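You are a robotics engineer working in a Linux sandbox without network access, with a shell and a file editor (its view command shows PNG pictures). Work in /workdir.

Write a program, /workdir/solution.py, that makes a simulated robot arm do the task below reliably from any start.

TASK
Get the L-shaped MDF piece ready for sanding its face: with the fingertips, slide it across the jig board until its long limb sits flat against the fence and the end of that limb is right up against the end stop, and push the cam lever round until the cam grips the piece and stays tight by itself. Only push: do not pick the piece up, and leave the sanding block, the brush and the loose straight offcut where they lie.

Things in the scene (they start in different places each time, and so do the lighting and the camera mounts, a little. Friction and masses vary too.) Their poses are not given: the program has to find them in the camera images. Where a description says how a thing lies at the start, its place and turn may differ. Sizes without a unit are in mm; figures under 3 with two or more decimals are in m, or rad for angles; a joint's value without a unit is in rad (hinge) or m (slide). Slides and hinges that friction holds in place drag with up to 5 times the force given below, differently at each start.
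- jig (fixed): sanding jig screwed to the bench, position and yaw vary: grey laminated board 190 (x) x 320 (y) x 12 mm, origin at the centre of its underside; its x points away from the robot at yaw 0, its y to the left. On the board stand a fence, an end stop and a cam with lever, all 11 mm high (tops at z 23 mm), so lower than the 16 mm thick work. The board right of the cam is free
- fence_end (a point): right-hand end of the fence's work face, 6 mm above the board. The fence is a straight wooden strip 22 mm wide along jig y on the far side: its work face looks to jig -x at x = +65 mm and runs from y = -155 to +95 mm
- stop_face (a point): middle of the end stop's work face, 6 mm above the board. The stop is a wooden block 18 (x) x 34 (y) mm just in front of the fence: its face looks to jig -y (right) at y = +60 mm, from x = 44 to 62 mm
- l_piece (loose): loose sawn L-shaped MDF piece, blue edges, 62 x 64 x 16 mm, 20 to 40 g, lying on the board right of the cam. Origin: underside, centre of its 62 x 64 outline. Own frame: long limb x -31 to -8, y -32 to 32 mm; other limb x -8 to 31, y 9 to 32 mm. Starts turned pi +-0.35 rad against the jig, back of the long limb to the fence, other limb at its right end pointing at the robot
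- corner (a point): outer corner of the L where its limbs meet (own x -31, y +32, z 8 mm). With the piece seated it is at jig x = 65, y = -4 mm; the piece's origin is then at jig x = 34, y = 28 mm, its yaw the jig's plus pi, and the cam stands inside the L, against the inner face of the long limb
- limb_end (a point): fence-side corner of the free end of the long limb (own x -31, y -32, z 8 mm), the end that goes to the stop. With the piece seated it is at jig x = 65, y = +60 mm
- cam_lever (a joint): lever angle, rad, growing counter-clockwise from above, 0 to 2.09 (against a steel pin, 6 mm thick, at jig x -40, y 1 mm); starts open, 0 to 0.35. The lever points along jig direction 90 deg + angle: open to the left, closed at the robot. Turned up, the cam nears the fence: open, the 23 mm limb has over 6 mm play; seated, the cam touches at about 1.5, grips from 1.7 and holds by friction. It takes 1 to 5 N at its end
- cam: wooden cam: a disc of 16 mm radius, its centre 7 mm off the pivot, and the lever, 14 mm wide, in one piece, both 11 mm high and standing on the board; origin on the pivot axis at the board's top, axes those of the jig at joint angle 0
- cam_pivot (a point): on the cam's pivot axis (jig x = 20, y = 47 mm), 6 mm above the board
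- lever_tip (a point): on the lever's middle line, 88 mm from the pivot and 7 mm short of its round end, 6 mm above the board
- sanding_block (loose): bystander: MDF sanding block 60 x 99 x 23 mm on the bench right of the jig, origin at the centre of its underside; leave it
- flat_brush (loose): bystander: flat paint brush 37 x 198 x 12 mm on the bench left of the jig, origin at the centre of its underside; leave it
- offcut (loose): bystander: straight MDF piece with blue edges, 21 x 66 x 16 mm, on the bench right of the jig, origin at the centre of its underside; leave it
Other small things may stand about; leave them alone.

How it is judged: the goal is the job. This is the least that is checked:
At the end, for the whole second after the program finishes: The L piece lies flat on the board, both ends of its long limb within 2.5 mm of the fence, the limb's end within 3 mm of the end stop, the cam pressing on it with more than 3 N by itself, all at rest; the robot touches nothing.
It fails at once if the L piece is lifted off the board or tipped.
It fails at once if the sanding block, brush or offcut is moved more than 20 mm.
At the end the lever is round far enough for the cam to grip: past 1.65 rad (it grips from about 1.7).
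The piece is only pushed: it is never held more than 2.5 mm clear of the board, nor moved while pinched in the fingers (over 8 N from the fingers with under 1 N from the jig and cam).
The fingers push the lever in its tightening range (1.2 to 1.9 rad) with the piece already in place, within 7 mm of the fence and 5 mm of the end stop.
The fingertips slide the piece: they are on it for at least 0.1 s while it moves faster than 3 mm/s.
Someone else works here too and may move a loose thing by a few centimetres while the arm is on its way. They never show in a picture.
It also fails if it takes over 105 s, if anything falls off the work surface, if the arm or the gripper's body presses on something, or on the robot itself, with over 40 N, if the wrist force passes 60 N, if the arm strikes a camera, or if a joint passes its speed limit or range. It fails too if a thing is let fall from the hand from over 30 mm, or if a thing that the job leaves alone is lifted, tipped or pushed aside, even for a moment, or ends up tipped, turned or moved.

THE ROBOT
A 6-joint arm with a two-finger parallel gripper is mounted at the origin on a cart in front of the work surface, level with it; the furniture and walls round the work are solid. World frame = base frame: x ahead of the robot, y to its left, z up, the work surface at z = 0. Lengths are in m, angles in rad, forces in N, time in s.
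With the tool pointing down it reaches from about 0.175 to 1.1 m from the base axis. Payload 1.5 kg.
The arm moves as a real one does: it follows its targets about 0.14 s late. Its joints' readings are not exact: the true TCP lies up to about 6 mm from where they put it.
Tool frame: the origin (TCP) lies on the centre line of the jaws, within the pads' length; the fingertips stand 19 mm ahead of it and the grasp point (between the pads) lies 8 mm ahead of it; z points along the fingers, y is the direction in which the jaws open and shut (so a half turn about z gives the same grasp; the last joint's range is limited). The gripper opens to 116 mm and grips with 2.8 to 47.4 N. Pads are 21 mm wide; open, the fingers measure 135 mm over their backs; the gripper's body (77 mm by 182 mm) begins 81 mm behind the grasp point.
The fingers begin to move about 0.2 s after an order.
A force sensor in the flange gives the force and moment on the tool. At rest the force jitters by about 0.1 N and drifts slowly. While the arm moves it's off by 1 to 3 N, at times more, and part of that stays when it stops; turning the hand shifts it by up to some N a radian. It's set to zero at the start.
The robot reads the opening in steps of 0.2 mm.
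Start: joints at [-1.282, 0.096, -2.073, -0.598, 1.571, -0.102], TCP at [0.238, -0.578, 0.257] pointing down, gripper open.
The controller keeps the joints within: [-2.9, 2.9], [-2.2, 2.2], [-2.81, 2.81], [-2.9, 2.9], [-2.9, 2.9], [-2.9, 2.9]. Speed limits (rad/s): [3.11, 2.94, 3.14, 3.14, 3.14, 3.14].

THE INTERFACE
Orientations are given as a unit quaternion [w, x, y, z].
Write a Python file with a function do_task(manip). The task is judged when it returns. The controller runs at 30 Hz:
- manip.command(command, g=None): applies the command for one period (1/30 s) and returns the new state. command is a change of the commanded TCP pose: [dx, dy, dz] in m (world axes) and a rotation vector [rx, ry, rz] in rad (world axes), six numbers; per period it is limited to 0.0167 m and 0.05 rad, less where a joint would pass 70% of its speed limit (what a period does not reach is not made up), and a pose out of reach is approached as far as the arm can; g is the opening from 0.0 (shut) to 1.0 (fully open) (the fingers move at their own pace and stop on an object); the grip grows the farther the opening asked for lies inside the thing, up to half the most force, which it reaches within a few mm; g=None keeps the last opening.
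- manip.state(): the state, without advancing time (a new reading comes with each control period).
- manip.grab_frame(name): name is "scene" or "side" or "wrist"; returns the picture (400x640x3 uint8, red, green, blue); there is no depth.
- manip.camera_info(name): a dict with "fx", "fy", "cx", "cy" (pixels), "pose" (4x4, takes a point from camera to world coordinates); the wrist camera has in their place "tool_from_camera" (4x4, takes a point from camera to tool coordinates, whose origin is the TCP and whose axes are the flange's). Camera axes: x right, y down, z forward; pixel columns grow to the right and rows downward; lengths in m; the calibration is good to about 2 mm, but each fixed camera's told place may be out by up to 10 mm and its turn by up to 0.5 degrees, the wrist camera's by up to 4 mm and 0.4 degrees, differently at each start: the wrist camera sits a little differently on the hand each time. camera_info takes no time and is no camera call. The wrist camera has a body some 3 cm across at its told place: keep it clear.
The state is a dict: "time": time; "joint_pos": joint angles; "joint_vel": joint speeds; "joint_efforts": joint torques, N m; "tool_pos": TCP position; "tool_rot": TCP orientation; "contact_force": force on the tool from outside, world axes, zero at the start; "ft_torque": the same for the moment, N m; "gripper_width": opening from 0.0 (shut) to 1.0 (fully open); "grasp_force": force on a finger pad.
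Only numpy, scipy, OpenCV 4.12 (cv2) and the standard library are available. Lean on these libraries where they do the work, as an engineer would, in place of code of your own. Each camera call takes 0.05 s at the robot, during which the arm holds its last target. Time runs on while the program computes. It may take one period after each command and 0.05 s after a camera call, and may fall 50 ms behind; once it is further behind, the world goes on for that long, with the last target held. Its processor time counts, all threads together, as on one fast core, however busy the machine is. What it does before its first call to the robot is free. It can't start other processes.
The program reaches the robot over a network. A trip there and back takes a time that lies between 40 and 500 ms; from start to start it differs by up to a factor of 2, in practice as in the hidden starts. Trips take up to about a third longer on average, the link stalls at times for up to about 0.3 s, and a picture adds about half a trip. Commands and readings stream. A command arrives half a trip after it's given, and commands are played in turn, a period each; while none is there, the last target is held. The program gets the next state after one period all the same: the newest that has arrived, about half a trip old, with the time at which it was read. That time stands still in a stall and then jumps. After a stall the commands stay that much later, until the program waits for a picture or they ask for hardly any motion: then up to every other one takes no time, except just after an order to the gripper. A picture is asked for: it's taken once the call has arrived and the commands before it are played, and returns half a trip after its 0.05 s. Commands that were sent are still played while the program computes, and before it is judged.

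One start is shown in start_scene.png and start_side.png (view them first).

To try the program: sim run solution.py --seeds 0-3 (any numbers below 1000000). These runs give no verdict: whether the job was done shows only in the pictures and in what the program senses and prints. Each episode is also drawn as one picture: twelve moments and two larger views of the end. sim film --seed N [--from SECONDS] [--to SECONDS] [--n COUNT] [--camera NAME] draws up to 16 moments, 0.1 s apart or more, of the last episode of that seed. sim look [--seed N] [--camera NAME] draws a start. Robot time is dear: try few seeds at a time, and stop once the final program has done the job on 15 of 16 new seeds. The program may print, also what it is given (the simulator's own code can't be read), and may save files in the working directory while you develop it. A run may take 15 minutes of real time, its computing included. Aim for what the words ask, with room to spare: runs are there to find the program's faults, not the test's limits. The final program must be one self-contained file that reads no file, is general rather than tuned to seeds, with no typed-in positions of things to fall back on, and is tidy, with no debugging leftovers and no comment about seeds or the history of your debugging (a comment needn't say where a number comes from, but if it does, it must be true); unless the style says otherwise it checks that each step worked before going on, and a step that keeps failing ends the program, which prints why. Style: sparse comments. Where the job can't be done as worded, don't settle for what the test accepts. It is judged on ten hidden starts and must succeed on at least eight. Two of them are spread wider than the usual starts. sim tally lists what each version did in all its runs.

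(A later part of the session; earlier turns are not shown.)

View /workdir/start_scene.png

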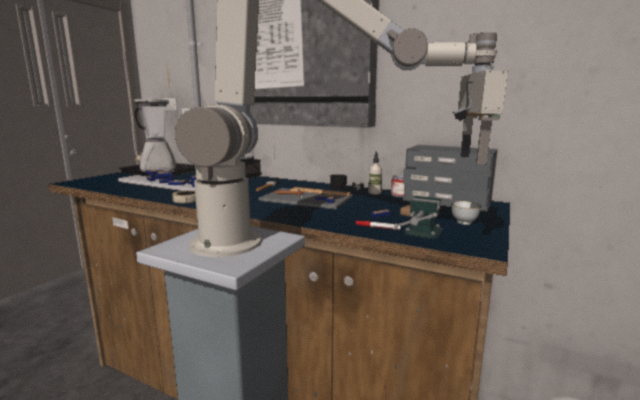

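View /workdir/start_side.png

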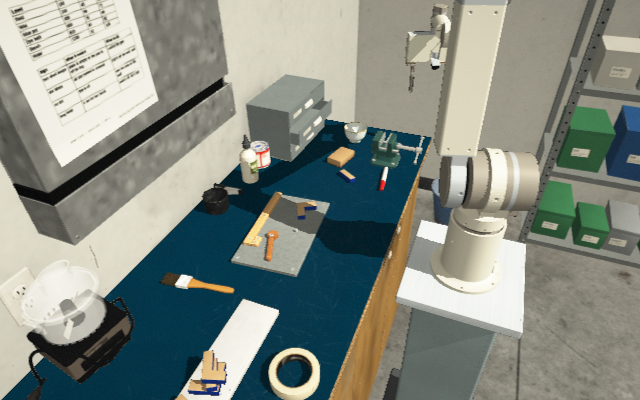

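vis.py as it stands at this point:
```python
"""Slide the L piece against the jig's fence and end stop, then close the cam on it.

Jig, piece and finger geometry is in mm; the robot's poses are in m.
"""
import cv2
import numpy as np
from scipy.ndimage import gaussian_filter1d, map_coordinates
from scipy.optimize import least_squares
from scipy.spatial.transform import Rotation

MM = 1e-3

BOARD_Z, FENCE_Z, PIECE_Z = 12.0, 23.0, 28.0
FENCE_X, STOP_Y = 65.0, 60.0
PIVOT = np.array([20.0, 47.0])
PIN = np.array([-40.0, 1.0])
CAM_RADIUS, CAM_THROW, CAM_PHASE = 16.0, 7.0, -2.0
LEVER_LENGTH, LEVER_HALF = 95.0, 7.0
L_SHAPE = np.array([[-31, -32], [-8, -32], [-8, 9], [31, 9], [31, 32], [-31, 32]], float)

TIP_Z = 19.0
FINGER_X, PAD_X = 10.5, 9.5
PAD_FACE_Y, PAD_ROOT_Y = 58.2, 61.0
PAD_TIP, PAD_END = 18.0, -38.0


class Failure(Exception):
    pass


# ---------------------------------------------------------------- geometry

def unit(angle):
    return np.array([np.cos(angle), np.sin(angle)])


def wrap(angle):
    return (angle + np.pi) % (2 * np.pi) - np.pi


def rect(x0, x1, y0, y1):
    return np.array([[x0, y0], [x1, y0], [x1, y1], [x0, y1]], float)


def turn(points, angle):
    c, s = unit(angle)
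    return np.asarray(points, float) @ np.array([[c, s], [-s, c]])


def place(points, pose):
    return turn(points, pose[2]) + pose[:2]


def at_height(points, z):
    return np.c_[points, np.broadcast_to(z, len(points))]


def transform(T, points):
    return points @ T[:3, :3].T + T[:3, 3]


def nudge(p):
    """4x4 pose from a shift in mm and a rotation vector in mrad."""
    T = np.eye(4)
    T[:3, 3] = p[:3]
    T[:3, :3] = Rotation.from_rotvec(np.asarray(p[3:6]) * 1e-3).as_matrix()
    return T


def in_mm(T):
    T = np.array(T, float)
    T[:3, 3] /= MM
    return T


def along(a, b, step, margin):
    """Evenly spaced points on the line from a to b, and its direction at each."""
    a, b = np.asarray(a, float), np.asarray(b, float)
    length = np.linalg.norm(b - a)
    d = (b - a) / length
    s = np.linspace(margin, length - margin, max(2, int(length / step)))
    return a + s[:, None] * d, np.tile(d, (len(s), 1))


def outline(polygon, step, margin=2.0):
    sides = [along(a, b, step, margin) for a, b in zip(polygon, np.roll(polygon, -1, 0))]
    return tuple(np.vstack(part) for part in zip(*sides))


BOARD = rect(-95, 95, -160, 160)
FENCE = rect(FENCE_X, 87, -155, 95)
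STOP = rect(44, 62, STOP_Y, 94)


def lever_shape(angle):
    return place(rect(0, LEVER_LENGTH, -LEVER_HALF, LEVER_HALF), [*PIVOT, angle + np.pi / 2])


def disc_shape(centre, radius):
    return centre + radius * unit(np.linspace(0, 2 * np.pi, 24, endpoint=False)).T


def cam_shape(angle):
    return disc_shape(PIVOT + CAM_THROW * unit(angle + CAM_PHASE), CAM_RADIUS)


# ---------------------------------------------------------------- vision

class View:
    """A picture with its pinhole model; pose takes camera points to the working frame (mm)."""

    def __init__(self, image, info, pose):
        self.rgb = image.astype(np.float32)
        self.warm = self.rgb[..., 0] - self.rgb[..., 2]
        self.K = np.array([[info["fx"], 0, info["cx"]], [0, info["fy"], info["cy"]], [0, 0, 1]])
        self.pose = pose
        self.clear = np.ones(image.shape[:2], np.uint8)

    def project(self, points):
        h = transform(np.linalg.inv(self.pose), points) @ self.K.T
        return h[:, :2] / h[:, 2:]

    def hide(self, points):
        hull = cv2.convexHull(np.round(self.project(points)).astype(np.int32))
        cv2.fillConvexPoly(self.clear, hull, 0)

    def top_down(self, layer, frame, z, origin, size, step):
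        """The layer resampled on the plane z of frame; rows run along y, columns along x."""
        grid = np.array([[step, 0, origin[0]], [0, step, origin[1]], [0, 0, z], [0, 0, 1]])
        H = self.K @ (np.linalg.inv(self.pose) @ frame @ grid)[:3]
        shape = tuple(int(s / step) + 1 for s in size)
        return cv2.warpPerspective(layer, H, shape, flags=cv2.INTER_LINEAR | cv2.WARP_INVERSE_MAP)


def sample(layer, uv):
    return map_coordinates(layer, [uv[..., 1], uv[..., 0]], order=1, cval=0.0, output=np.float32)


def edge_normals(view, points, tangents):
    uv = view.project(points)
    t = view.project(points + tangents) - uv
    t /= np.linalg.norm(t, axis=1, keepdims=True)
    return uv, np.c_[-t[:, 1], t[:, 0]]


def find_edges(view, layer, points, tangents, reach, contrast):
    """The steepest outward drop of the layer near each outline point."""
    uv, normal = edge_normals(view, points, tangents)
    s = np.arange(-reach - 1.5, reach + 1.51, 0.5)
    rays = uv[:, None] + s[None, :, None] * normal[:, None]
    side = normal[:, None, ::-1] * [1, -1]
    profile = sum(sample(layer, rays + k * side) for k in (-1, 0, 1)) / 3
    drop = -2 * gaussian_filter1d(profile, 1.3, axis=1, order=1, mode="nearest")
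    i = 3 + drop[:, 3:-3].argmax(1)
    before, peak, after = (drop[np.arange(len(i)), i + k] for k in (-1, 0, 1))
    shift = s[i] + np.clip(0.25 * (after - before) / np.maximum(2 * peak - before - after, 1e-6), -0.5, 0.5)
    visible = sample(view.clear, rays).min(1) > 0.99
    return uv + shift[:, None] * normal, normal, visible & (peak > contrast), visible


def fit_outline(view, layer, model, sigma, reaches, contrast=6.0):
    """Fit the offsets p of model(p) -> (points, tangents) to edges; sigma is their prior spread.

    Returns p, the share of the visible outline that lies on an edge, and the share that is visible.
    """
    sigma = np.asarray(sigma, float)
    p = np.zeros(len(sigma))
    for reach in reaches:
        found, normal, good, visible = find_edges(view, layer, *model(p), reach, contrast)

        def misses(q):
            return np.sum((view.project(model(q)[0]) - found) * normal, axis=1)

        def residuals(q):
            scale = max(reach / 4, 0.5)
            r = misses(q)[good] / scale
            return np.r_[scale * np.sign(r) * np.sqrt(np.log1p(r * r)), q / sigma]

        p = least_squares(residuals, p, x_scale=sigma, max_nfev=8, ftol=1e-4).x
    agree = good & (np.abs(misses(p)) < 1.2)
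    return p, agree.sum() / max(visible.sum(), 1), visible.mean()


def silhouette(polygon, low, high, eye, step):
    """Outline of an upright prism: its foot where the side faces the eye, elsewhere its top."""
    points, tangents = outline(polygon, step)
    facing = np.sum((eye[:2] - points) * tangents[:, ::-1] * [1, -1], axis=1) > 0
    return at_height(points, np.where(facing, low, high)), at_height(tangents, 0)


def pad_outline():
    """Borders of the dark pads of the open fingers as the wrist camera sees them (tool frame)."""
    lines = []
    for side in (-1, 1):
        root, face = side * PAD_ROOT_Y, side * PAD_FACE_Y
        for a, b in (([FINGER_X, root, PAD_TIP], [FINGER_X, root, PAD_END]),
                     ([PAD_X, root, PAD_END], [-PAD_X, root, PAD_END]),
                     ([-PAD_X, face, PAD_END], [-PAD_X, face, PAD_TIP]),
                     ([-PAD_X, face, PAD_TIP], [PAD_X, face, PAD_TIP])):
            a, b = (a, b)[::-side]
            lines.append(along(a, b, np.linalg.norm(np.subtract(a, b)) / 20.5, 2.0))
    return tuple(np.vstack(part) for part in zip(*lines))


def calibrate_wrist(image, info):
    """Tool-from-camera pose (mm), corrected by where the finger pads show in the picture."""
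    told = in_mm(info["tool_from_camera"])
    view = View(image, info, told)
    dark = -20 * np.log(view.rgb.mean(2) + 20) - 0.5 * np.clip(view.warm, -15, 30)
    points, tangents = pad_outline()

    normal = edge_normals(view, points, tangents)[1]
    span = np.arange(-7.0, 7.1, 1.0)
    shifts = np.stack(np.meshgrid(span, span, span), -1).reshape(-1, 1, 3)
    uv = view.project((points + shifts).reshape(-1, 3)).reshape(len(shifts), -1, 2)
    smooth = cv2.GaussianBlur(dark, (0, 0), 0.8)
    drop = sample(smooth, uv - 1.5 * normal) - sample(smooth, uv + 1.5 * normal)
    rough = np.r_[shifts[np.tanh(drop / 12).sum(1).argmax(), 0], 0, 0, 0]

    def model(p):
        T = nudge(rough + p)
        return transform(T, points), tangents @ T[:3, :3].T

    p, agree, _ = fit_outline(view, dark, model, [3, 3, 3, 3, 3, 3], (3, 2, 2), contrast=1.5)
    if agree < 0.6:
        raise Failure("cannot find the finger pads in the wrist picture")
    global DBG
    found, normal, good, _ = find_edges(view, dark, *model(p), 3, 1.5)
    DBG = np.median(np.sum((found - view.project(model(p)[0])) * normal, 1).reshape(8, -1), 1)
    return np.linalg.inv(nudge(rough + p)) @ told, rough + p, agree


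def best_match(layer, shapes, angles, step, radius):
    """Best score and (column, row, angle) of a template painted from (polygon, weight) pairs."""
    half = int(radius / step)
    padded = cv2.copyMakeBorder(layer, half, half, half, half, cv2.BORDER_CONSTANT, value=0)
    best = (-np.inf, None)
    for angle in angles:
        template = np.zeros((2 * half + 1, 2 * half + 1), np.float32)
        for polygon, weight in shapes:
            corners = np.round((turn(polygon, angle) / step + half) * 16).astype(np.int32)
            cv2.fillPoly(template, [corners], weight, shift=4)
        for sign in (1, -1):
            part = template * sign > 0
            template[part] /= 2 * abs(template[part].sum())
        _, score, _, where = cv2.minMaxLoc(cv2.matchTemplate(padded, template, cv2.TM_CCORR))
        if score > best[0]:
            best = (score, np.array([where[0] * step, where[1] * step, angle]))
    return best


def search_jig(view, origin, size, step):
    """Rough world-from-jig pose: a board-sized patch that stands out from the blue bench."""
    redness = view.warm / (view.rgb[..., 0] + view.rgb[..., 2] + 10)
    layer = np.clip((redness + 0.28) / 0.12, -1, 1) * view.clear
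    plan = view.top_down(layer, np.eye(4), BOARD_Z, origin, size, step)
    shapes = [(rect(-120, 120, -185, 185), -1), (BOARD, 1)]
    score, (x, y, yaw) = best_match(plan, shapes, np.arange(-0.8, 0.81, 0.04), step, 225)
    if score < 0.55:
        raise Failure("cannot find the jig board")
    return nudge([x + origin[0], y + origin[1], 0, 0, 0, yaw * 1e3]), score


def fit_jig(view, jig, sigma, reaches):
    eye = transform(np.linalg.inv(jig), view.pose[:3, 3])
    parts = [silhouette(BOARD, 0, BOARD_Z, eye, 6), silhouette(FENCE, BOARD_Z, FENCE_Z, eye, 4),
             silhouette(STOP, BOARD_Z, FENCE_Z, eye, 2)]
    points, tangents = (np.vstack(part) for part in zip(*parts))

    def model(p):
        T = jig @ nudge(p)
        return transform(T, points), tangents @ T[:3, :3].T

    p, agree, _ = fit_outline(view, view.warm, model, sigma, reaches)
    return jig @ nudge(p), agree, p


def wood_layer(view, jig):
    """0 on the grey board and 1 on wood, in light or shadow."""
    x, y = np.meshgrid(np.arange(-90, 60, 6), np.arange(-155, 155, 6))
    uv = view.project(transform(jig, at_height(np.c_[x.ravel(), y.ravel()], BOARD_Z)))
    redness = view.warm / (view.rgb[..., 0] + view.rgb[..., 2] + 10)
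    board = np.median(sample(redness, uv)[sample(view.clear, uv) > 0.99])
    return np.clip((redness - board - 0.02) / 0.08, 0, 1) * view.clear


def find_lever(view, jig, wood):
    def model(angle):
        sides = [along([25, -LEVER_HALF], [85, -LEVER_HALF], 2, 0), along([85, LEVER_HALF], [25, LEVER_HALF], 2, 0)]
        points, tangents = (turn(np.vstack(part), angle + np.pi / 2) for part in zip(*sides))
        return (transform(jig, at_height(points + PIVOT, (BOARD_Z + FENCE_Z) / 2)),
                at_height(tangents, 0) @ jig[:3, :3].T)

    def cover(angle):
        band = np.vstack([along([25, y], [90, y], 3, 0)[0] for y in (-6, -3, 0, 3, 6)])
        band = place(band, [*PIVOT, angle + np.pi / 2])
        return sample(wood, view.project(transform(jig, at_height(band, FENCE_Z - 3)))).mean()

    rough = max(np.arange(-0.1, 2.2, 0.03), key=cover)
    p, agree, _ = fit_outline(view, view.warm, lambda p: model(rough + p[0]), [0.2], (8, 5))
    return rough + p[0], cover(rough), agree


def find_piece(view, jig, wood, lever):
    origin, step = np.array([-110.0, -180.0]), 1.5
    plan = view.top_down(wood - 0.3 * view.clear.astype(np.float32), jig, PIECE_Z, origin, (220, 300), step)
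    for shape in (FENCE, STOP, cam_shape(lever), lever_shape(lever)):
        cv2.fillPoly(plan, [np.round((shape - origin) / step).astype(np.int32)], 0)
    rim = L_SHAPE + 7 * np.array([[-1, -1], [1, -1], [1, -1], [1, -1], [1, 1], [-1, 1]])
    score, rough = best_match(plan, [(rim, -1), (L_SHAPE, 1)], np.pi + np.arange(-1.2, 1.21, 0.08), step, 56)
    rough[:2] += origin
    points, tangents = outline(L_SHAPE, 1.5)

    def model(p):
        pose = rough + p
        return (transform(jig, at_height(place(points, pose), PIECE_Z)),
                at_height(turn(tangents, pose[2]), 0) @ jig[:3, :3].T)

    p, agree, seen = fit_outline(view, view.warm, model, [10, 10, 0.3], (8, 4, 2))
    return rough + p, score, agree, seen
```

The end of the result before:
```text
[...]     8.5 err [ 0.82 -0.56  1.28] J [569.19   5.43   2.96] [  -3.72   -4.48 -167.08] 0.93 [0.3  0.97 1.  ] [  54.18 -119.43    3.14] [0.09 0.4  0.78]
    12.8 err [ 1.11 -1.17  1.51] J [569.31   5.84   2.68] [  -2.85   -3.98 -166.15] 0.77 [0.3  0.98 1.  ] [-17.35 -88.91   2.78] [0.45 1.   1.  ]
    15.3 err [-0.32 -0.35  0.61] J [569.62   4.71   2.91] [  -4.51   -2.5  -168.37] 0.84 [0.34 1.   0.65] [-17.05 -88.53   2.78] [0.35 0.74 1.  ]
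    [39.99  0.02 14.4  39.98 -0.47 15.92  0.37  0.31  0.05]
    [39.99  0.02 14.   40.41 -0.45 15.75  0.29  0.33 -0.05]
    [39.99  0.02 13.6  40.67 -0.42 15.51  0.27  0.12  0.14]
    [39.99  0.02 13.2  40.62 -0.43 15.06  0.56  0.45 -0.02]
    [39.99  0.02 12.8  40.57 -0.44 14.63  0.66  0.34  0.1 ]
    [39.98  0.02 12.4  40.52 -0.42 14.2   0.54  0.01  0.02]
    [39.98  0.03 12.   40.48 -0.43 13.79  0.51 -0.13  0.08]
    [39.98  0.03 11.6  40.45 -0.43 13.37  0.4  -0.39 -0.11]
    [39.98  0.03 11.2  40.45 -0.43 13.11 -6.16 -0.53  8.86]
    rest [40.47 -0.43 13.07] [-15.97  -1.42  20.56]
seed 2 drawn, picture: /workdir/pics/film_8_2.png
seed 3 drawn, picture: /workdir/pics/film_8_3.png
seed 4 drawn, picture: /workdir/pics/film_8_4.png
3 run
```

```bash
cd /workdir; cat > solution.py <<'E'
"""Slide the L piece against the jig's fence and end stop, then close the cam on it.

The wrist camera measures jig, piece and lever; the shut fingertips do all the pushing.
Lengths are in mm. A planar pose is (x, y, yaw) in the jig's frame.
"""
import cv2
import numpy as np
from scipy.ndimage import gaussian_filter1d, map_coordinates
from scipy.optimize import least_squares
from scipy.spatial.transform import Rotation

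MM = 1e-3
RATE = 30.0

BOARD_Z, FENCE_Z, PIECE_Z = 12.0, 23.0, 28.0
FENCE_X, STOP_Y = 65.0, 60.0
PIVOT = np.array([20.0, 47.0])
PIN = np.array([-40.0, 1.0])
CAM_RADIUS, CAM_THROW, CAM_PHASE = 16.0, 7.0, -2.0
LEVER_LENGTH, LEVER_HALF = 95.0, 7.0

# The piece is modelled the way round it lies when seated, so its seated yaw is 0.
L_SHAPE = np.array([[31, 32], [8, 32], [8, -9], [-31, -9], [-31, -32], [31, -32]], float)
SEAT = np.array([34.0, 28.0, 0.0])

TIP_Z = 19.0
FINGER_X, FINGER_Y = 10.5, 10.0  # half size of the shut fingertips
PAD_X, PAD_FACE_Y, PAD_ROOT_Y, PAD_TIP, PAD_END = 9.5, 58.2, 61.0, 17.0, -39.0

PUSH_Z, HOVER_Z = BOARD_Z + 3.5, PIECE_Z + 9.0
FIRST_VIEW, OVERVIEW = (-40.0, 0.0, 190.0), (-45.0, 0.0, 110.0)
FENCE_TOLERANCE, STOP_TOLERANCE = 1.5, 1.5
LEVER_OPEN, LEVER_FREE, LEVER_TIGHT, LEVER_GOAL = 0.6, 1.1, 1.82, 1.96
LAST_START = 84.0  # s; no push begins later


class Failure(Exception):
    pass


# ---------------------------------------------------------------- geometry

def unit(angle):
    return np.array([np.cos(angle), np.sin(angle)])


def rect(x0, x1, y0, y1):
    return np.array([[x0, y0], [x1, y0], [x1, y1], [x0, y1]], float)


def disc(centre, radius):
    return centre + radius * unit(np.linspace(0, 2 * np.pi, 24, endpoint=False)).T


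def turn(points, angle):
    c, s = unit(angle)
    return np.asarray(points, float) @ np.array([[c, s], [-s, c]])


def place(points, pose):
    return turn(points, pose[2]) + pose[:2]


def at_height(points, z):
    return np.c_[points, np.broadcast_to(z, len(points))]


def transform(T, points):
    return points @ T[:3, :3].T + T[:3, 3]


def nudge(p):
    """4x4 pose from a shift in mm and a rotation vector in mrad."""
    T = np.eye(4)
    T[:3, 3] = p[:3]
    T[:3, :3] = Rotation.from_rotvec(np.asarray(p[3:]) * 1e-3).as_matrix()
    return T


def in_mm(T):
    T = np.array(T, float)
    T[:3, 3] /= MM
    return T


def heading(T):
    return np.arctan2(T[1, 0], T[0, 0])


def along(a, b, step, margin=0.0):
    """Evenly spaced points on the line from a to b, and its direction at each."""
    a, b = np.asarray(a, float), np.asarray(b, float)
    length = np.linalg.norm(b - a)
    d = (b - a) / length
    s = np.linspace(margin, length - margin, max(2, int(length / step)))
    return a + s[:, None] * d, np.tile(d, (len(s), 1))


def join(lines):
    return tuple(np.vstack(part) for part in zip(*lines))


def outline(polygon, step):
    return join(along(a, b, step, 2.0) for a, b in zip(polygon, np.roll(polygon, -1, 0)))


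BOARD = rect(-95, 95, -160, 160)
FENCE = rect(FENCE_X, 87, -155, 95)
STOP = rect(44, 62, STOP_Y, 94)
LIMBS = (rect(8, 31, -32, 32), rect(-31, 8, -32, -9))


def lever_pose(angle):
    return np.r_[PIVOT, angle + np.pi / 2]


def cam_shapes(angle):
    return [disc(PIVOT + CAM_THROW * unit(angle + CAM_PHASE), CAM_RADIUS),
            place(rect(0, LEVER_LENGTH, -LEVER_HALF, LEVER_HALF), lever_pose(angle))]


def fingers_clear(poses, obstacles, margin=1.5):
    x, y = FINGER_X + margin, FINGER_Y + margin
    return not any(cv2.intersectConvexConvex(np.float32(place(rect(-x, x, -y, y), pose)), np.float32(shape))[0] > 0
                   for pose in poses for shape in obstacles)


def fence_gaps(piece):
    return FENCE_X - place(L_SHAPE[[0, 5]], piece)[:, 0]


def stop_gap(piece):
    return STOP_Y - place(L_SHAPE[:2], piece)[:, 1].max()


def seated(piece, slack=0.0):
    return fence_gaps(piece).max() < FENCE_TOLERANCE + slack and stop_gap(piece) < STOP_TOLERANCE + slack


# ---------------------------------------------------------------- vision

class View:
    """A picture with its pinhole model; pose takes camera points to the working frame."""

    def __init__(self, image, info, pose):
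        self.rgb = image.astype(np.float32)
        self.warm = self.rgb[..., 0] - self.rgb[..., 2]
        self.redness = self.warm / (self.rgb[..., 0] + self.rgb[..., 2] + 10)
        self.K = np.array([[info["fx"], 0, info["cx"]], [0, info["fy"], info["cy"]], [0, 0, 1]])
        self.pose = pose
        self.clear = np.ones(image.shape[:2], np.float32)

    def project(self, points):
        h = transform(np.linalg.inv(self.pose), points) @ self.K.T
        return h[:, :2] / h[:, 2:]

    def hide(self, points):
        hull = cv2.convexHull(np.round(self.project(points)).astype(np.int32))
        cv2.fillConvexPoly(self.clear, hull, 0)

    def top_down(self, layer, frame, z, origin, size, step):
        """The layer resampled on the plane z of frame; columns run along x, rows along y."""
        grid = np.array([[step, 0, origin[0]], [0, step, origin[1]], [0, 0, z], [0, 0, 1]])
        H = self.K @ (np.linalg.inv(self.pose) @ frame @ grid)[:3]
        shape = tuple(int(s / step) + 1 for s in size)
        return cv2.warpPerspective(layer * self.clear, H, shape, flags=cv2.INTER_LINEAR | cv2.WARP_INVERSE_MAP)


def sample(layer, uv):
    return map_coordinates(layer, [uv[..., 1], uv[..., 0]], order=1, cval=0.0)


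def edge_normals(view, points, tangents):
    uv = view.project(points)
    t = view.project(points + tangents) - uv
    t /= np.linalg.norm(t, axis=1, keepdims=True)
    return uv, np.c_[-t[:, 1], t[:, 0]]


def find_edges(view, layer, points, tangents, reach, contrast):
    """The steepest outward drop of the layer near each outline point."""
    uv, normal = edge_normals(view, points, tangents)
    s = np.arange(-reach - 1.5, reach + 1.51, 0.5)
    rays = uv[:, None] + s[None, :, None] * normal[:, None]
    side = normal[:, None, ::-1] * [1, -1]
    profile = sum(sample(layer, rays + k * side) for k in (-1, 0, 1)) / 3
    drop = -2 * gaussian_filter1d(profile, 1.3, axis=1, order=1, mode="nearest")
    i = 3 + drop[:, 3:-3].argmax(1)
    before, peak, after = (drop[np.arange(len(i)), i + k] for k in (-1, 0, 1))
    shift = s[i] + np.clip(0.25 * (after - before) / np.maximum(2 * peak - before - after, 1e-6), -0.5, 0.5)
    visible = sample(view.clear, rays).min(1) > 0.99
    return uv + shift[:, None] * normal, normal, visible & (peak > contrast), visible


def fit_outline(view, layer, model, sigma, reaches, contrast=4.0):
    """Fit the offsets p of model(p) -> (points, tangents) to edges; sigma is their prior spread.

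    Returns p and the share of the visible outline that lies on an edge.
    """
    sigma = np.asarray(sigma, float)
    p = np.zeros(len(sigma))
    for reach in reaches:
        found, normal, good, visible = find_edges(view, layer, *model(p), reach, contrast)
        scale = max(reach / 4, 0.5)

        def misses(q):
            return np.sum((view.project(model(q)[0]) - found) * normal, axis=1)

        def residuals(q):
            r = misses(q)[good] / scale
            return np.r_[scale * np.sign(r) * np.sqrt(np.log1p(r * r)), q / sigma]

        p = least_squares(residuals, p, x_scale=sigma, max_nfev=8, ftol=1e-4).x
    agree = good & (np.abs(misses(p)) < 1.2)
    return p, agree.sum() / max(visible.sum(), len(visible) / 4)


def moved(T, points, tangents):
    return transform(T, points), tangents @ T[:3, :3].T


def pad_outline():
    """Borders of the dark pads of the open fingers as the wrist camera sees them (tool frame)."""
    lines = []
    for side in (-1, 1):
        root, face = side * PAD_ROOT_Y, side * PAD_FACE_Y
        for ends in (([FINGER_X, root, PAD_TIP], [FINGER_X, root, PAD_END]),
                     ([PAD_X, root, PAD_END], [-PAD_X, root, PAD_END]),
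                     ([-PAD_X, face, PAD_END], [-PAD_X, face, PAD_TIP]),
                     ([-PAD_X, face, PAD_TIP], [PAD_X, face, PAD_TIP])):
            lines.append(along(*ends[::-side], np.linalg.norm(np.subtract(*ends)) / 20.5, 2.0))
    return join(lines)


def calibrate_wrist(image, info):
    """Tool-from-camera pose, corrected by where the finger pads show in the picture."""
    told = in_mm(info["tool_from_camera"])
    view = View(image, info, told)
    dark = -20 * np.log(view.rgb.mean(2) + 20) - 0.5 * np.clip(view.warm, -15, 30)
    points, tangents = pad_outline()

    normal = edge_normals(view, points, tangents)[1]
    span = np.arange(-7.0, 7.1)
    shifts = np.stack(np.meshgrid(span, span, span), -1).reshape(-1, 1, 3)
    uv = view.project((points + shifts).reshape(-1, 3)).reshape(len(shifts), -1, 2)
    smooth = cv2.GaussianBlur(dark, (0, 0), 0.8)
    drop = sample(smooth, uv - 1.5 * normal) - sample(smooth, uv + 1.5 * normal)
    rough = np.r_[shifts[np.tanh(drop / 12).sum(1).argmax(), 0], 0, 0, 0]

    p, agree = fit_outline(view, dark, lambda p: moved(nudge(rough + p), points, tangents),
                           [3] * 6, (3, 2, 2), contrast=1.5)
    if agree < 0.6:
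        raise Failure("cannot find the finger pads in the wrist picture")
    return np.linalg.inv(nudge(rough + p)) @ told


def best_match(plan, inner, outer, angles, step):
    """Score and pose at which the plan is highest in the inner polygon and lowest in the rim round it."""
    half = int(np.linalg.norm(outer, axis=1).max() / step) + 1
    padded = cv2.copyMakeBorder(plan, half, half, half, half, cv2.BORDER_CONSTANT, value=0)
    best = (-np.inf, None)
    for angle in angles:
        template = np.zeros((2 * half + 1, 2 * half + 1), np.float32)
        for polygon, sign in ((outer, -1), (inner, 1)):
            corners = np.round((turn(polygon, angle) / step + half) * 16).astype(np.int32)
            cv2.fillPoly(template, [corners], sign, shift=4)
        for part in (template > 0, template < 0):
            template[part] /= 2 * part.sum()
        _, score, _, (column, row) = cv2.minMaxLoc(cv2.matchTemplate(padded, template, cv2.TM_CCORR))
        if score > best[0]:
            best = (score, np.array([column * step, row * step, angle]))
    return best


def search_jig(view, origin, size):
    """Rough world-from-jig pose: a board-sized patch that stands out from the blue bench."""
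    step = 4.0
    plan = view.top_down(np.clip((view.redness + 0.28) / 0.12, -1, 1), np.eye(4), BOARD_Z, origin, size, step)
    score, (x, y, yaw) = best_match(plan, BOARD, rect(-120, 120, -185, 185), np.arange(-0.8, 0.81, 0.04), step)
    if score < 0.45:
        raise Failure("cannot find the jig board")
    return nudge([x + origin[0], y + origin[1], 0, 0, 0, yaw * 1e3])


def silhouette(polygon, low, high, eye, step):
    """Outline of an upright prism: its foot where the side faces the eye, elsewhere its top."""
    points, tangents = outline(polygon, step)
    facing = np.sum((eye[:2] - points) * tangents[:, ::-1] * [1, -1], axis=1) > 0
    return at_height(points, np.where(facing, low, high)), at_height(tangents, 0)


def fit_jig(view, jig, sigma, reaches):
    eye = transform(np.linalg.inv(jig), view.pose[:3, 3])
    edges = join([silhouette(BOARD, 0, BOARD_Z, eye, 6), silhouette(FENCE, BOARD_Z, FENCE_Z, eye, 4),
                  silhouette(STOP, BOARD_Z, FENCE_Z, eye, 2)])
    p, agree = fit_outline(view, view.warm, lambda p: moved(jig @ nudge(p), *edges), sigma, reaches)
    DBG("   jig", p, agree)
    return jig @ nudge(p) if agree > 0.6 else None


def wood_layer(view, jig):
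    """0 on the grey board and 1 on wood, in light or shadow."""
    grid = np.mgrid[-90:60:6, -155:155:6].reshape(2, -1).T
    uv = view.project(transform(jig, at_height(grid, BOARD_Z)))
    board = np.median(sample(view.redness, uv)[sample(view.clear, uv) > 0.99])
    return np.clip((view.redness - board - 0.02) / 0.07, 0, 1)


def find_lever(view, jig, wood):
    band = np.mgrid[25:91:3, -6:7:3].reshape(2, -1).T
    sides = join([along([25, -LEVER_HALF], [85, -LEVER_HALF], 2), along([85, LEVER_HALF], [25, LEVER_HALF], 2)])
    layer = wood * view.clear

    def cover(angle):
        return sample(layer, view.project(transform(jig, at_height(place(band, lever_pose(angle)), FENCE_Z)))).mean()

    def model(p):
        pose = lever_pose(rough + p[0])
        return moved(jig, at_height(place(sides[0], pose), (BOARD_Z + FENCE_Z) / 2),
                     at_height(turn(sides[1], pose[2]), 0))

    rough = max(np.arange(-0.1, 2.2, 0.03), key=cover)
    p, agree = fit_outline(view, view.warm, model, [0.2], (8, 5))
    DBG("   lever", rough + p[0], cover(rough), agree)
    return rough + p[0] if cover(rough) > 0.6 and agree > 0.35 else None


def find_piece(view, jig, wood, lever):
    for shape in (FENCE, STOP, *cam_shapes(lever)):
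        view.hide(transform(jig, np.vstack([at_height(shape, BOARD_Z), at_height(shape, FENCE_Z)])))
    origin, step = np.array([-110.0, -180.0]), 1.5
    plan = view.top_down(wood - 0.3, jig, PIECE_Z, origin, (190, 260), step)
    rim = L_SHAPE + 7 * np.array([[1, 1], [-1, 1], [-1, 1], [-1, 1], [-1, -1], [1, -1]])
    score, rough = best_match(plan, L_SHAPE, rim, np.arange(-1.2, 1.21, 0.08), step)
    rough[:2] += origin
    points, tangents = outline(L_SHAPE, 1.5)

    def model(p):
        pose = rough + p
        return moved(jig, at_height(place(points, pose), PIECE_Z), at_height(turn(tangents, pose[2]), 0))

    p, agree = fit_outline(view, view.warm, model, [10, 10, 0.3], (8, 4, 2))
    DBG("   piece", rough + p, score, agree, fence_gaps(rough + p), stop_gap(rough + p))
    return rough + p if score > 0.2 and agree > 0.6 else None


# ---------------------------------------------------------------- arm

def tool_pose(state):
    T = np.eye(4)
    T[:3, :3] = Rotation.from_quat(np.roll(state["tool_rot"], -1)).as_matrix()
    T[:3, 3] = np.asarray(state["tool_pos"]) / MM
    return T


class Arm:
    """Moves the shut fingertips, pointing down, to poses (x, y, z, yaw) in the world."""

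    def __init__(self, manip):
        self.manip = manip
        self.state = manip.state()
        start = tool_pose(self.state)
        self.pose = np.r_[start[:3, 3] - [0, 0, TIP_Z], heading(start)]
        upright = Rotation.from_euler("xz", [np.pi, self.pose[3]])
        self.lean = (upright * Rotation.from_matrix(start[:3, :3]).inv()).as_rotvec()
        self.forces = []

    def step(self, pose):
        d = pose - self.pose
        self.state = self.manip.command(np.r_[d[:3] * MM, self.lean + [0, 0, d[3]]], 0.0)
        self.pose, self.lean = np.array(pose), np.zeros(3)
        self.forces = self.forces[-2:] + [self.state["contact_force"]]

    def force(self):
        return np.mean(self.forces, axis=0)

    def wait(self, seconds):
        for _ in range(int(round(seconds * RATE))):
            self.step(self.pose)

    def follow(self, path, speed, limit=np.inf):
        """Run smoothly through the poses; False if the force changed by more than limit on the way."""
        path = np.vstack([self.pose, path])
        moves = np.diff(path, axis=0)
        cost = np.maximum(np.linalg.norm(moves[:, :3], axis=1) / speed, np.abs(moves[:, 3]) / 0.9)
        clock = np.r_[0, np.cumsum(cost + 1e-6)]
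        ramp = np.hanning(int(RATE * max(0.3, speed / 500)) + 2)
        rates = np.convolve(np.ones(int(clock[-1] * RATE) + 1), ramp[1:-1])
        rest = self.force() if self.forces else 0.0
        peak = 0
        for t in np.cumsum(rates) / rates.sum() * clock[-1]:
            self.step(np.array([np.interp(t, clock, column) for column in path.T]))
            peak = max(peak, np.linalg.norm(self.force() - rest))
            if np.linalg.norm(self.force() - rest) > limit:
                DBG("   GUARD", self.force() - rest)
                return False
        if limit < 100: DBG("   peak", peak, self.force() - rest)
        return True

    def creep(self, direction, distance, speed=1.2, threshold=3.0):
        """Advance until something resists. The arm is stiff and its readings late, hence the low speed."""
        rest, start, fresh = self.force(), self.pose, True
        while np.linalg.norm(self.pose - start) < distance:
            read_at = self.state["time"]
            self.step(self.pose + np.r_[direction, 0] * speed / RATE * fresh)
            fresh = self.state["time"] > read_at
            if (rest - self.force()) @ direction > threshold:
                DBG("   creep", np.linalg.norm(self.pose - start), distance, self.force() - rest)
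                return True
        DBG("   creep no contact", distance, self.force() - rest)
        return False


# ---------------------------------------------------------------- the job

class Job:
    def __init__(self, manip):
        self.manip = manip
        self.arm = Arm(manip)
        self.info = manip.camera_info("wrist")
        self.camera = calibrate_wrist(manip.grab_frame("wrist"), self.info)
        side = manip.camera_info("side")
        self.jig = search_jig(View(manip.grab_frame("side"), side, in_mm(side["pose"])), (200, -450), (650, 900))
        self.lever = None

    def world(self, pose, z):
        return np.r_[transform(self.jig, np.r_[pose[:2], z]), heading(self.jig) + pose[2]]

    def hand(self):
        x, y, _ = transform(np.linalg.inv(self.jig), self.arm.pose[:3])
        return np.array([x, y, self.arm.pose[3] - heading(self.jig)])

    def go(self, pose, z, speed=150.0, limit=np.inf):
        return self.arm.follow([self.world(pose, z)], speed, limit)

    def slide(self, poses, speed, limit):
        return self.arm.follow([self.world(pose, PUSH_Z) for pose in poses], speed, limit)

    def withdraw(self, back):
        """Let go sideways before rising, so that nothing is dragged upwards."""
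        self.go(self.hand() + np.r_[back, 0], PUSH_Z, 25.0)
        self.go(self.hand(), HOVER_Z, 80.0)

    def picture(self):
        self.arm.wait(0.4)
        for _ in range(4):
            image = self.manip.grab_frame("wrist")
            self.arm.wait(0.1)
            if np.abs(self.arm.state["joint_vel"]).max() < 0.015:
                break
        tool = tool_pose(self.arm.state)
        view = View(image, self.info, tool @ self.camera)
        view.hide(transform(tool, np.vstack([at_height(rect(-13, 13, -12, 12), TIP_Z + 2),
                                             at_height(rect(-13, 13, -24, 24), -75)])))
        view.clear[360:] = 0
        DBG("pic %.1f" % self.arm.state["time"], "cmd", self.hand(), "tip", transform(np.linalg.inv(self.jig), tool[:3, 3] - [0, 0, TIP_Z]), "F", self.arm.force())
        SAVE(image, view.pose, self.jig)
        return view

    def locate_jig(self):
        for _ in range(3):
            self.go([*FIRST_VIEW[:2], 0], FIRST_VIEW[2], 300.0)
            view = self.picture()
            self.jig = search_jig(view, self.jig[:2, 3] - 230, (460, 460))
            jig = fit_jig(view, self.jig, [10, 10, 6, 8, 8, 50], (12, 6, 3, 2))
            if jig is not None:
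                self.jig = jig
                return
        raise Failure("the jig's outline does not match the picture")

    def look(self, read_lever=False):
        """The piece's pose, or None if it is not seen; also trims the jig's pose."""
        view = self.picture()
        jig = fit_jig(view, self.jig, [1, 1, 0.5, 1, 1, 2], (6, 3, 2))
        if jig is not None:
            self.jig = jig
        wood = wood_layer(view, self.jig)
        if read_lever:
            self.lever = find_lever(view, self.jig, wood)
        return None if self.lever is None else find_piece(view, self.jig, wood, self.lever)

    def survey(self):
        for x, y, z in (OVERVIEW, FIRST_VIEW, np.add(OVERVIEW, [-40, 30, 30])):
            self.go([x, y, 0], z)
            piece = self.look(read_lever=True)
            if piece is not None:
                return piece
        raise Failure("cannot see the lever" if self.lever is None else "cannot see the piece on the board")

    def obstacles(self):
        return [FENCE, STOP, disc(PIN, 3.0), *cam_shapes(self.lever)]

    def set_down(self, piece, spot):
        """Lower the fingertips at spot (piece frame); the piece's pose, or None if it has been moved."""
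        def start(pose):
            return np.r_[place(spot, pose), pose[2]]

        def unmoved(a, b, slack):
            return b is not None and np.abs(place(L_SHAPE, a) - place(L_SHAPE, b)).max() < slack

        self.go(start(piece), HOVER_Z)
        seen = self.look()
        if not unmoved(piece, seen, 5.0):
            return None
        self.go(start(seen), HOVER_Z)
        if self.go(start(seen), PUSH_Z, 30.0, limit=8.0):
            piece = self.look()
            if unmoved(seen, piece, 2.5):
                return piece
        self.go(self.hand(), HOVER_Z, 80.0)
        return None

    def push(self, piece, contact, back, plan, gap, direction):
        """Lead the piece along plan(piece), then close the last of its gap by sight and by touch."""
        piece = self.set_down(piece, contact + back)
        if piece is None:
            return
        path = [np.r_[place(contact, pose), pose[2]] for pose in plan(piece)]
        if self.slide(path[:1], 15.0, limit=12.0) and self.slide(path, 35.0, limit=12.0):
            piece = self.look()
            if piece is not None: DBG("   rel", turn(self.hand()[:2] - piece[:2], -piece[2]), contact)
            if piece is not None and np.max(gap(piece)) < 12.0:
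                stride = max(np.min(gap(piece)) - 1.0, 0.0)
                self.slide([self.hand() + np.r_[direction, 0] * stride], 8.0, limit=12.0)
                self.arm.wait(0.4)
                self.arm.creep(self.jig[:3, :2] @ direction, np.mean(gap(piece)) - stride + 2.0)
        self.withdraw(back)

    def push_to_fence(self, piece):
        def plan(start):
            goal = np.array([SEAT[0] - 3.0, start[1], 0.0])
            if fence_gaps(start).max() > 10.0:
                goal[1] = np.clip(min(start[1], -25.0), start[1] - 25.0, None)
            poses = []
            for share in np.linspace(0, 1, 21):
                pose = start + share * (goal - start)
                pose[2] = start[2] * max(1 - share / 0.75, 0)
                pose[0] -= max(3.0 - fence_gaps(pose).min(), 0)
                poses.append(pose)
            return poses

        # The inside corner lies at the centre of mass and steers the piece; beside the cam only the limb's end is free.
        for contact, back in (([8 - FINGER_X, -9 + FINGER_Y], [-3.5, 3.5]), ([-31 - FINGER_X, -20.5], [-4.0, 0.0])):
            contact, back = np.array(contact), np.array(back)
            if fingers_clear([np.r_[place(spot, pose), pose[2]] for pose in plan(piece)
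                              for spot in (contact, contact + back)], self.obstacles()):
                return self.push(piece, contact, back, plan, fence_gaps, np.array([1.0, 0.0]))
        raise Failure("no room for the fingers to push the piece to the fence")

    def push_to_stop(self, piece):
        def plan(start):
            return [start - [0, max(3.0 - stop_gap(start), 0), 0], np.array([min(start[0], SEAT[0]), SEAT[1] - 3.0, 0])]

        self.push(piece, np.array([5.0, -32 - FINGER_Y]), np.array([0.0, -4.0]), plan, stop_gap, np.array([0.0, 1.0]))

    def beside_lever(self, angle, sense, radius, clearance=0.0):
        """Hand pose that touches the lever from the side that turns it in the given sense."""
        offset = LEVER_HALF + np.abs(unit(angle)) @ [FINGER_X, FINGER_Y] + clearance
        return np.r_[place([radius, -sense * offset], lever_pose(angle)), 0.0]

    def turn_lever(self, piece, goal):
        sense = np.sign(goal - self.lever)
        radius, clearance = (76.0, 6.0) if sense > 0 else (50.0, 3.5)
        start = self.beside_lever(self.lever, sense, radius, clearance)
        if not fingers_clear([start], self.obstacles() + [place(limb, piece) for limb in LIMBS]):
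            raise Failure("no room for the fingers beside the lever")
        self.go(start, HOVER_Z)
        self.arm.wait(0.5)
        if not self.go(start, PUSH_Z, 30.0, limit=8.0):
            self.go(self.hand(), HOVER_Z, 80.0)
            return

        def sweep(to, speed):
            angles = np.linspace(self.lever, to, 30)
            self.lever = to
            return (self.slide([self.beside_lever(angles[0], sense, radius)], 15.0, limit=25.0)
                    and self.slide([self.beside_lever(a, sense, radius) for a in angles], speed, limit=25.0))

        ready = True
        if self.lever < LEVER_FREE < goal:
            ready = sweep(LEVER_FREE, 40.0)
            piece = self.look()
            ready = ready and (piece is None or seated(piece, 1.0))
        if ready and sweep(goal, 20.0):
            self.arm.wait(0.3)
        self.withdraw(4.0 * sense * unit(self.lever))

    def run(self):
        self.locate_jig()
        for _ in range(10):
            piece = self.survey()
            status = "fence gaps %.1f and %.1f mm, stop gap %.1f mm, lever at %.2f rad" % (
                *fence_gaps(piece), stop_gap(piece), self.lever)
            DBG("== ", status)
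            if seated(piece) and self.lever > LEVER_TIGHT:
                return status
            if self.arm.state["time"] > LAST_START:
                break
            if seated(piece):
                self.turn_lever(piece, LEVER_GOAL)
            elif self.lever > LEVER_FREE + 0.2:
                self.turn_lever(piece, LEVER_OPEN)
            elif fence_gaps(piece).max() > FENCE_TOLERANCE:
                self.push_to_fence(piece)
            else:
                self.push_to_stop(piece)
        raise Failure("the pushes keep falling short: " + status)


def do_task(manip):
    try:
        print("Clamped:", Job(manip).run())
    except Failure as reason:
        print("Stopped:", reason)
#DEV
import pickle
np.set_printoptions(precision=2, suppress=True, linewidth=170)
def DBG(*a): print(*[round(float(x), 2) if isinstance(x, (float, np.floating)) else x for x in a])
RECS = []
def SAVE(*a): RECS.append(a)
_do = do_task
def do_task(m):
    tag = int(abs(m.camera_info('side')['pose'][0][3]) * 1e5)
    try: _do(m)
    finally:
        print('tag', tag); pickle.dump(RECS, open('d/r%d.pkl' % tag, 'wb'))
E
cp solution.py dev.py; sim run dev.py --seeds 0-1
```

```text
seed 0: ran (57.96 s, 0.12 s of it while the program computed)
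  peaks (forces smoothed over 0.04 s; joint_speed as a share of its limit): {'wrist_N': 12.21, 'joint_speed': 0.25}
  printed:
    pic 4.2 cmd [-40.  -0.  -0.] tip [-39.9   -0.57 190.74] F [-5.67 -1.73 -0.23]
       jig [-0.98  2.43  4.44 -0.35 -5.62  8.2 ] 0.86
    pic 5.7 cmd [-45.   0.   0.] tip [-44.56  -0.31 110.99] F [-5.15 -1.51  0.07]
       jig [-0.53 -1.6  -0.7  -0.09 -0.32 -1.65] 0.78
       lever 0.19 0.98 1.0
       piece [-31.86 -92.71   0.42] 0.45 1.0 [81.66 55.48] 110.82
    ==  fence gaps 81.7 and 55.5 mm, stop gap 110.8 mm, lever at 0.19 rad
    pic 7.5 cmd [-39.18 -91.05   0.42] tip [-38.91 -91.48  38.02] F [-6.78 -3.48 -0.11]
       jig [-0.13  0.48 -0.45  0.51  0.09 -0.92] 0.93
       piece [-31.85 -92.88   0.43] 0.35 0.93 [81.89 55.38] 110.92
       peak 0.75 [ 0.28 -0.5   0.26]
    pic 9.5 cmd [-39.18 -91.27   0.43] tip [-39.26 -91.91  16.18] F [-6.73 -3.82 -0.01]
       jig [ 1.75 -0.33  0.73 -0.01  0.12  0.63] 0.68
       piece [-32.05 -92.76   0.42] 0.33 0.89 [81.92 55.65] 110.86
       peak 0.61 [-0.13  0.35 -0.14]
       peak 2.54 [ 1.17  2.25 -0.02]
    pic 13.0 cmd [ 28.5  -91.76   0.  ] tip [ 28.62 -92.13  16.26] F [-5.37 -1.52  0.07]
       jig [-1.5   0.08  0.48 -0.01  0.07 -0.05] 0.91
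       piece [ 33.99 -93.14  -0.  ] 0.26 1.0 [-0.05  0.06] 121.15
       rel [-3.99  1.29] [-2.5  1. ]
       peak 0.28 [-0.19  0.15 -0.15]
       creep 1.8 2.01 [-3.46  0.2   0.58]
    pic 18.2 cmd [-45.  -0.   0.] tip [-44.76  -0.47 110.7 ] F [-5.2  -1.42 -0.05]
       jig [ 0.14  0.37 -0.48 -0.11 -0.38  0.31] 0.79
       lever 0.19 0.99 1.0
       piece [ 26.34 -93.34   0.02] 0.44 0.87 [8.36 6.97] 120.67
    ==  fence gaps 8.4 and 7.0 mm, stop gap 120.7 mm, lever at 0.19 rad
    pic 20.1 cmd [ 20.25 -88.97   0.02] tip [ 20.34 -89.36  37.84] F [-5.51 -1.23  0.29]
       jig [-0.04 -0.16  0.56 -0.09 -0.    0.18] 0.98
       piece [ 26.46 -93.63   0.02] 0.34 0.79 [8.28 6.81] 120.93
       peak 0.73 [-0.26 -0.31 -0.03]
    pic 22.1 cmd [ 20.36 -89.27   0.02] tip [ 20.85 -89.72  16.44] F [-5.43 -1.43 -0.06]
       jig [-0.01  0.11  0.08  0.02  0.2  -0.04] 0.95
       piece [ 26.38 -93.67   0.02] 0.3 0.91 [8.3  6.95] 121.03
       peak 0.52 [-0.43 -0.31 -0.02]
       peak 0.7 [0.04 0.24 0.36]
    pic 23.8 cmd [ 28.5  -92.67   0.  ] tip [ 28.85 -93.05  16.32] F [-5.66 -1.36 -0.1 ]
       jig [-0.08 -0.08  0.03  0.03  0.17 -0.32] 0.94
       piece [ 32.17 -94.55  -0.  ] 0.27 0.9 [1.76 1.89] 122.56
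       rel [-3.56  1.96] [-2.5  1. ]
       peak 0.45 [0.08 0.04 0.01]
       creep 2.2 3.06 [-3.16  0.34  1.62]
    pic 29.3 cmd [-45.  -0.   0.] tip [-44.75  -0.38 110.72] F [-5.32 -1.89 -0.13]
       jig [ 0.02  0.09 -0.7  -0.05 -0.37 -0.49] 0.79
       lever 0.19 1.0 1.0
       piece [ 34.51 -93.13  -0.  ] 0.41 1.0 [-0.6  -0.41] 121.15
    ==  fence gaps -0.6 and -0.4 mm, stop gap 121.2 mm, lever at 0.19 rad
    pic 31.5 cmd [  39.37 -139.14   -0.  ] tip [  39.48 -139.56   37.77] F [-5.09 -1.28  0.1 ]
       jig [-0.28 -1.09 -0.32  0.12  0.1   0.47] 0.98
       piece [ 34.49 -92.65  -0.  ] 0.38 1.0 [-0.54 -0.43] 120.67
       peak 0.98 [-0.03 -0.42  0.85]
    pic 33.5 cmd [  39.41 -138.66   -0.  ] tip [  39.73 -139.2    16.36] F [-5.53 -1.39  0.59]
       jig [-0.15 -0.09 -0.47  0.14  0.15  0.11] 0.99
       piece [ 34.38 -92.46  -0.  ] 0.36 1.0 [-0.44 -0.32] 120.48
       peak 0.44 [ 0.1  -0.42 -0.05]
       peak 1.06 [-0.27 -0.49 -0.52]
    pic 38.4 cmd [ 39. -17.   0.] tip [ 39.18 -17.38  16.27] F [-5.25 -1.96  0.  ]
       jig [0.15 1.2  0.15 0.04 0.2  0.04] 0.88
       piece [32.55 23.72  0.  ] 0.3 0.92 [1.48 1.42] 4.26
       rel [  6.26 -41.92] [  5. -42.]
       peak 0.43 [-0.2   0.36  0.14]
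       creep 1.44 3.0 [-1.66 -2.97  0.09]
    pic 43.4 cmd [-45.  -0.   0.] tip [-44.5   -0.32 111.03] F [-5.27 -1.64 -0.26]
       jig [ 0.33  0.36  0.62  0.05 -0.32  0.77] 0.77
       lever 0.19 0.99 1.0
       piece [33.93 26.99 -0.02] 0.4 1.0 [-0.53  0.68] 1.17
    ==  fence gaps -0.5 and 0.7 mm, stop gap 1.2 mm, lever at 0.19 rad
       peak 0.74 [0.45 0.22 0.15]
       peak 0.63 [ 0.04  0.53 -0.28]
       peak 1.59 [ 1.08 -0.39  0.52]
    pic 49.8 cmd [-38.35  99.9    0.  ] tip [-38.16  99.52  16.25] F [-5.39 -0.51  0.01]
       jig [-0.01  0.14  0.22  0.16 -0.12 -0.72] 0.83
       piece [33.88 27.14 -0.02] 0.39 1.0 [-0.48  0.73] 1.02
       peak 0.27 [ 0.05  0.11 -0.17]
       peak 3.56 [ 2.72  2.3  -0.11]
    pic 56.6 cmd [-45.   0.   0.] tip [-45.11  -0.49 110.46] F [-5.41 -1.69 -0.17]
       jig [ 0.95 -0.62  0.21 -0.35 -0.17  0.96] 0.78
       lever 1.94 1.0 1.0
       piece [34.33 27.02 -0.01] 0.39 1.0 [-0.55 -0.1 ] 1.04
    ==  fence gaps -0.6 and -0.1 mm, stop gap 1.0 mm, lever at 1.94 rad
    Clamped: fence gaps -0.6 and -0.1 mm, stop gap 1.0 mm, lever at 1.94 rad
    tag 5216
seed 1: ran (56.43 s, 0.24 s of it while the program computed)
  peaks (forces smoothed over 0.04 s; joint_speed as a share of its limit): {'wrist_N': 11.81, 'joint_speed': 0.26}
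  printed:
    pic 4.1 cmd [-40.  -0.  -0.] tip [-40.11  -0.62 190.73] F [ 1.08  4.96 -0.36]
       jig [-0.57  1.24  3.61 -3.55 -1.96 21.1 ] 0.95
    pic 5.6 cmd [-45.   0.   0.] tip [-44.64  -0.43 111.09] F [1.43 5.11 0.46]
       jig [-0.81 -1.01 -0.69 -0.19 -0.47 -1.75] 0.75
       lever 0.2 1.0 1.0
       piece [-35.78 -59.03  -0.39] 0.45 1.0 [59.87 84.44] 92.55
    ==  fence gaps 59.9 and 84.4 mm, stop gap 92.5 mm, lever at 0.20 rad
    pic 7.2 cmd [-39.59 -52.57  -0.39] tip [-39.71 -52.88  37.99] F [1.39 3.49 0.02]
       jig [ 1.96 -0.3   0.59 -0.21 -0.11  0.43] 0.95
       piece [-35.88 -59.08  -0.39] 0.36 0.94 [59.98 84.53] 92.59
       peak 0.75 [0.39 0.18 0.08]
    pic 9.2 cmd [-39.7  -52.62  -0.39] tip [-39.6  -53.13  16.35] F [1.48 3.48 0.37]
       jig [-1.55  0.43 -0.69 -0.08 -0.04  0.59] 0.94
       piece [-35.92 -59.08  -0.39] 0.3 0.92 [60.08 84.41] 92.53
       peak 0.29 [-0.02 -0.05  0.12]
       peak 1.53 [-0.3   1.37 -0.09]
    pic 12.7 cmd [ 28.5  -58.08   0.  ] tip [ 28.43 -58.55  16.26] F [0.99 4.74 0.28]
       jig [-0.35  0.31  0.34 -0.09  0.18 -1.  ] 0.93
       piece [ 31.82 -61.36  -0.07] 0.25 0.94 [0.14 4.36] 89.96
       rel [-3.11  2.79] [-2.5  1. ]
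       peak 0.19 [-0.01  0.07 -0.11]
       creep 2.88 4.25 [-3.69 -0.03  3.15]
    pic 18.6 cmd [-45.   0.   0.] tip [-44.83  -0.4  110.81] F [1.6  4.74 0.  ]
       jig [ 0.62  0.18  0.23 -0.14 -0.22  0.57] 0.74
       lever 0.2 1.0 1.0
       piece [ 34.2  -60.    -0.01] 0.39 1.0 [-0.46  0.07] 88.07
    ==  fence gaps -0.5 and 0.1 mm, stop gap 88.1 mm, lever at 0.20 rad
    pic 20.6 cmd [  38.82 -106.04   -0.01] tip [  38.83 -106.33   38.17] F [ 1.08  4.9  -0.12]
       jig [-0.24 -1.29 -0.3   0.05  0.27 -1.02] 0.88
       piece [ 34.29 -59.28  -0.01] 0.36 1.0 [-0.49 -0.09] 87.33
       peak 0.84 [0.11 0.14 0.53]
    pic 22.6 cmd [  39.01 -105.31   -0.01] tip [  39.15 -105.67   16.36] F [1.3  4.66 0.41]
       jig [-0.79  0.7  -0.54  0.24  0.33  0.14] 0.91
       piece [ 34.4 -59.3  -0. ] 0.34 1.0 [-0.4  -0.39] 87.3
       peak 0.4 [ 0.17  0.03 -0.14]
       peak 0.74 [ 0.08  0.2  -0.23]
    pic 26.6 cmd [ 39. -17.   0.] tip [ 39.04 -17.53  16.3 ] F [ 1.27  4.52 -0.06]
       jig [ 0.21  1.1  -0.18  0.05  0.23  0.35] 0.87
       piece [30.77 23.65  0.  ] 0.29 1.0 [3.27 3.19] 4.31
       rel [  7.95 -41.77] [  5. -42.]
       peak 0.35 [ 0.09 -0.11 -0.04]
       creep 0.8 3.0 [ 0.21 -3.74  0.29]
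    pic 31.1 cmd [-45.   0.   0.] tip [-44.96  -0.47 110.75] F [1.68 4.77 0.08]
       jig [ 0.85 -0.21  0.94 -0.38 -0.17  2.01] 0.69
       lever 0.2 1.0 1.0
       piece [30.63 27.16 -0.02] 0.4 1.0 [2.82 3.93] 0.98
    ==  fence gaps 2.8 and 3.9 mm, stop gap 1.0 mm, lever at 0.20 rad
    pic 32.6 cmd [-15.22   7.45  -0.02] tip [-15.15   7.03  38.42] F [1.03 4.92 0.1 ]
       jig [ 0.59 -0.18 -0.    0.38 -0.42 -1.59] 0.96
       piece [30.16 26.98 -0.01] 0.39 0.83 [3.43 4.26] 1.13
       peak 0.54 [ 0.06 -0.28  0.07]
    pic 34.6 cmd [-15.6    7.07  -0.01] tip [-15.48   6.76  16.37] F [1.28 4.83 0.78]
       jig [-0.77 -0.41 -0.36  0.33 -0.2  -1.2 ] 0.96
       piece [30.23 27.   -0.01] 0.38 0.84 [3.36 4.2 ] 1.1
       peak 0.59 [ 0.05 -0.18 -0.49]
       peak 0.59 [-0.46  0.26  0.13]
    pic 36.2 cmd [-10.5   6.5   0. ] tip [-10.34   5.91  16.37] F [0.98 4.99 0.42]
       jig [-0.12  0.57 -0.24  0.32 -0.02  0.86] 0.96
       piece [32.86 26.77 -0.  ] 0.36 1.0 [1.08 1.21] 1.25
       rel [-43.19 -20.91] [-41.5 -20.5]
       peak 0.12 [0.02 0.05 0.05]
       creep 2.8 3.07 [-3.08  0.01  2.97]
    pic 41.8 cmd [-45.  -0.   0.] tip [-45.03  -0.41 110.52] F [1.1  5.04 0.28]
       jig [ 0.23 -0.77  0.56 -0.35 -0.26  0.32] 0.7
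       lever 0.2 1.0 1.0
       piece [33.78 26.95 -0.  ] 0.38 1.0 [0.14 0.3 ] 1.07
    ==  fence gaps 0.1 and 0.3 mm, stop gap 1.1 mm, lever at 0.20 rad
       peak 0.82 [-0.14  0.32  0.03]
       peak 0.59 [0.21 0.03 0.48]
       peak 1.64 [0.84 0.27 0.  ]
    pic 48.1 cmd [-38.35  99.9    0.  ] tip [-38.27  99.46  16.29] F [ 1.77  5.31 -0.18]
       jig [ 0.28  1.12  0.28  0.19 -0.15 -0.26] 0.84
       piece [33.88 26.79 -0.  ] 0.39 0.97 [0.02 0.23] 1.24
       peak 0.35 [ 0.03 -0.02  0.23]
       peak 3.74 [0.47 3.6  0.23]
    pic 55.0 cmd [-45.   0.   0.] tip [-45.38  -0.27 110.25] F [1.15 5.09 0.01]
       jig [ 1.   -1.44  0.52 -0.31  0.08  2.54] 0.81
       lever 1.94 1.0 1.0
       piece [33.95 27.12 -0.01] 0.37 1.0 [-0.31  0.41] 0.97
    ==  fence gaps -0.3 and 0.4 mm, stop gap 1.0 mm, lever at 1.94 rad
    Clamped: fence gaps -0.3 and 0.4 mm, stop gap 1.0 mm, lever at 1.94 rad
    tag 6985
seed 0 drawn, picture: /workdir/pics/film_10_0.png
seed 1 drawn, picture: /workdir/pics/film_10_1.png
2 run
```

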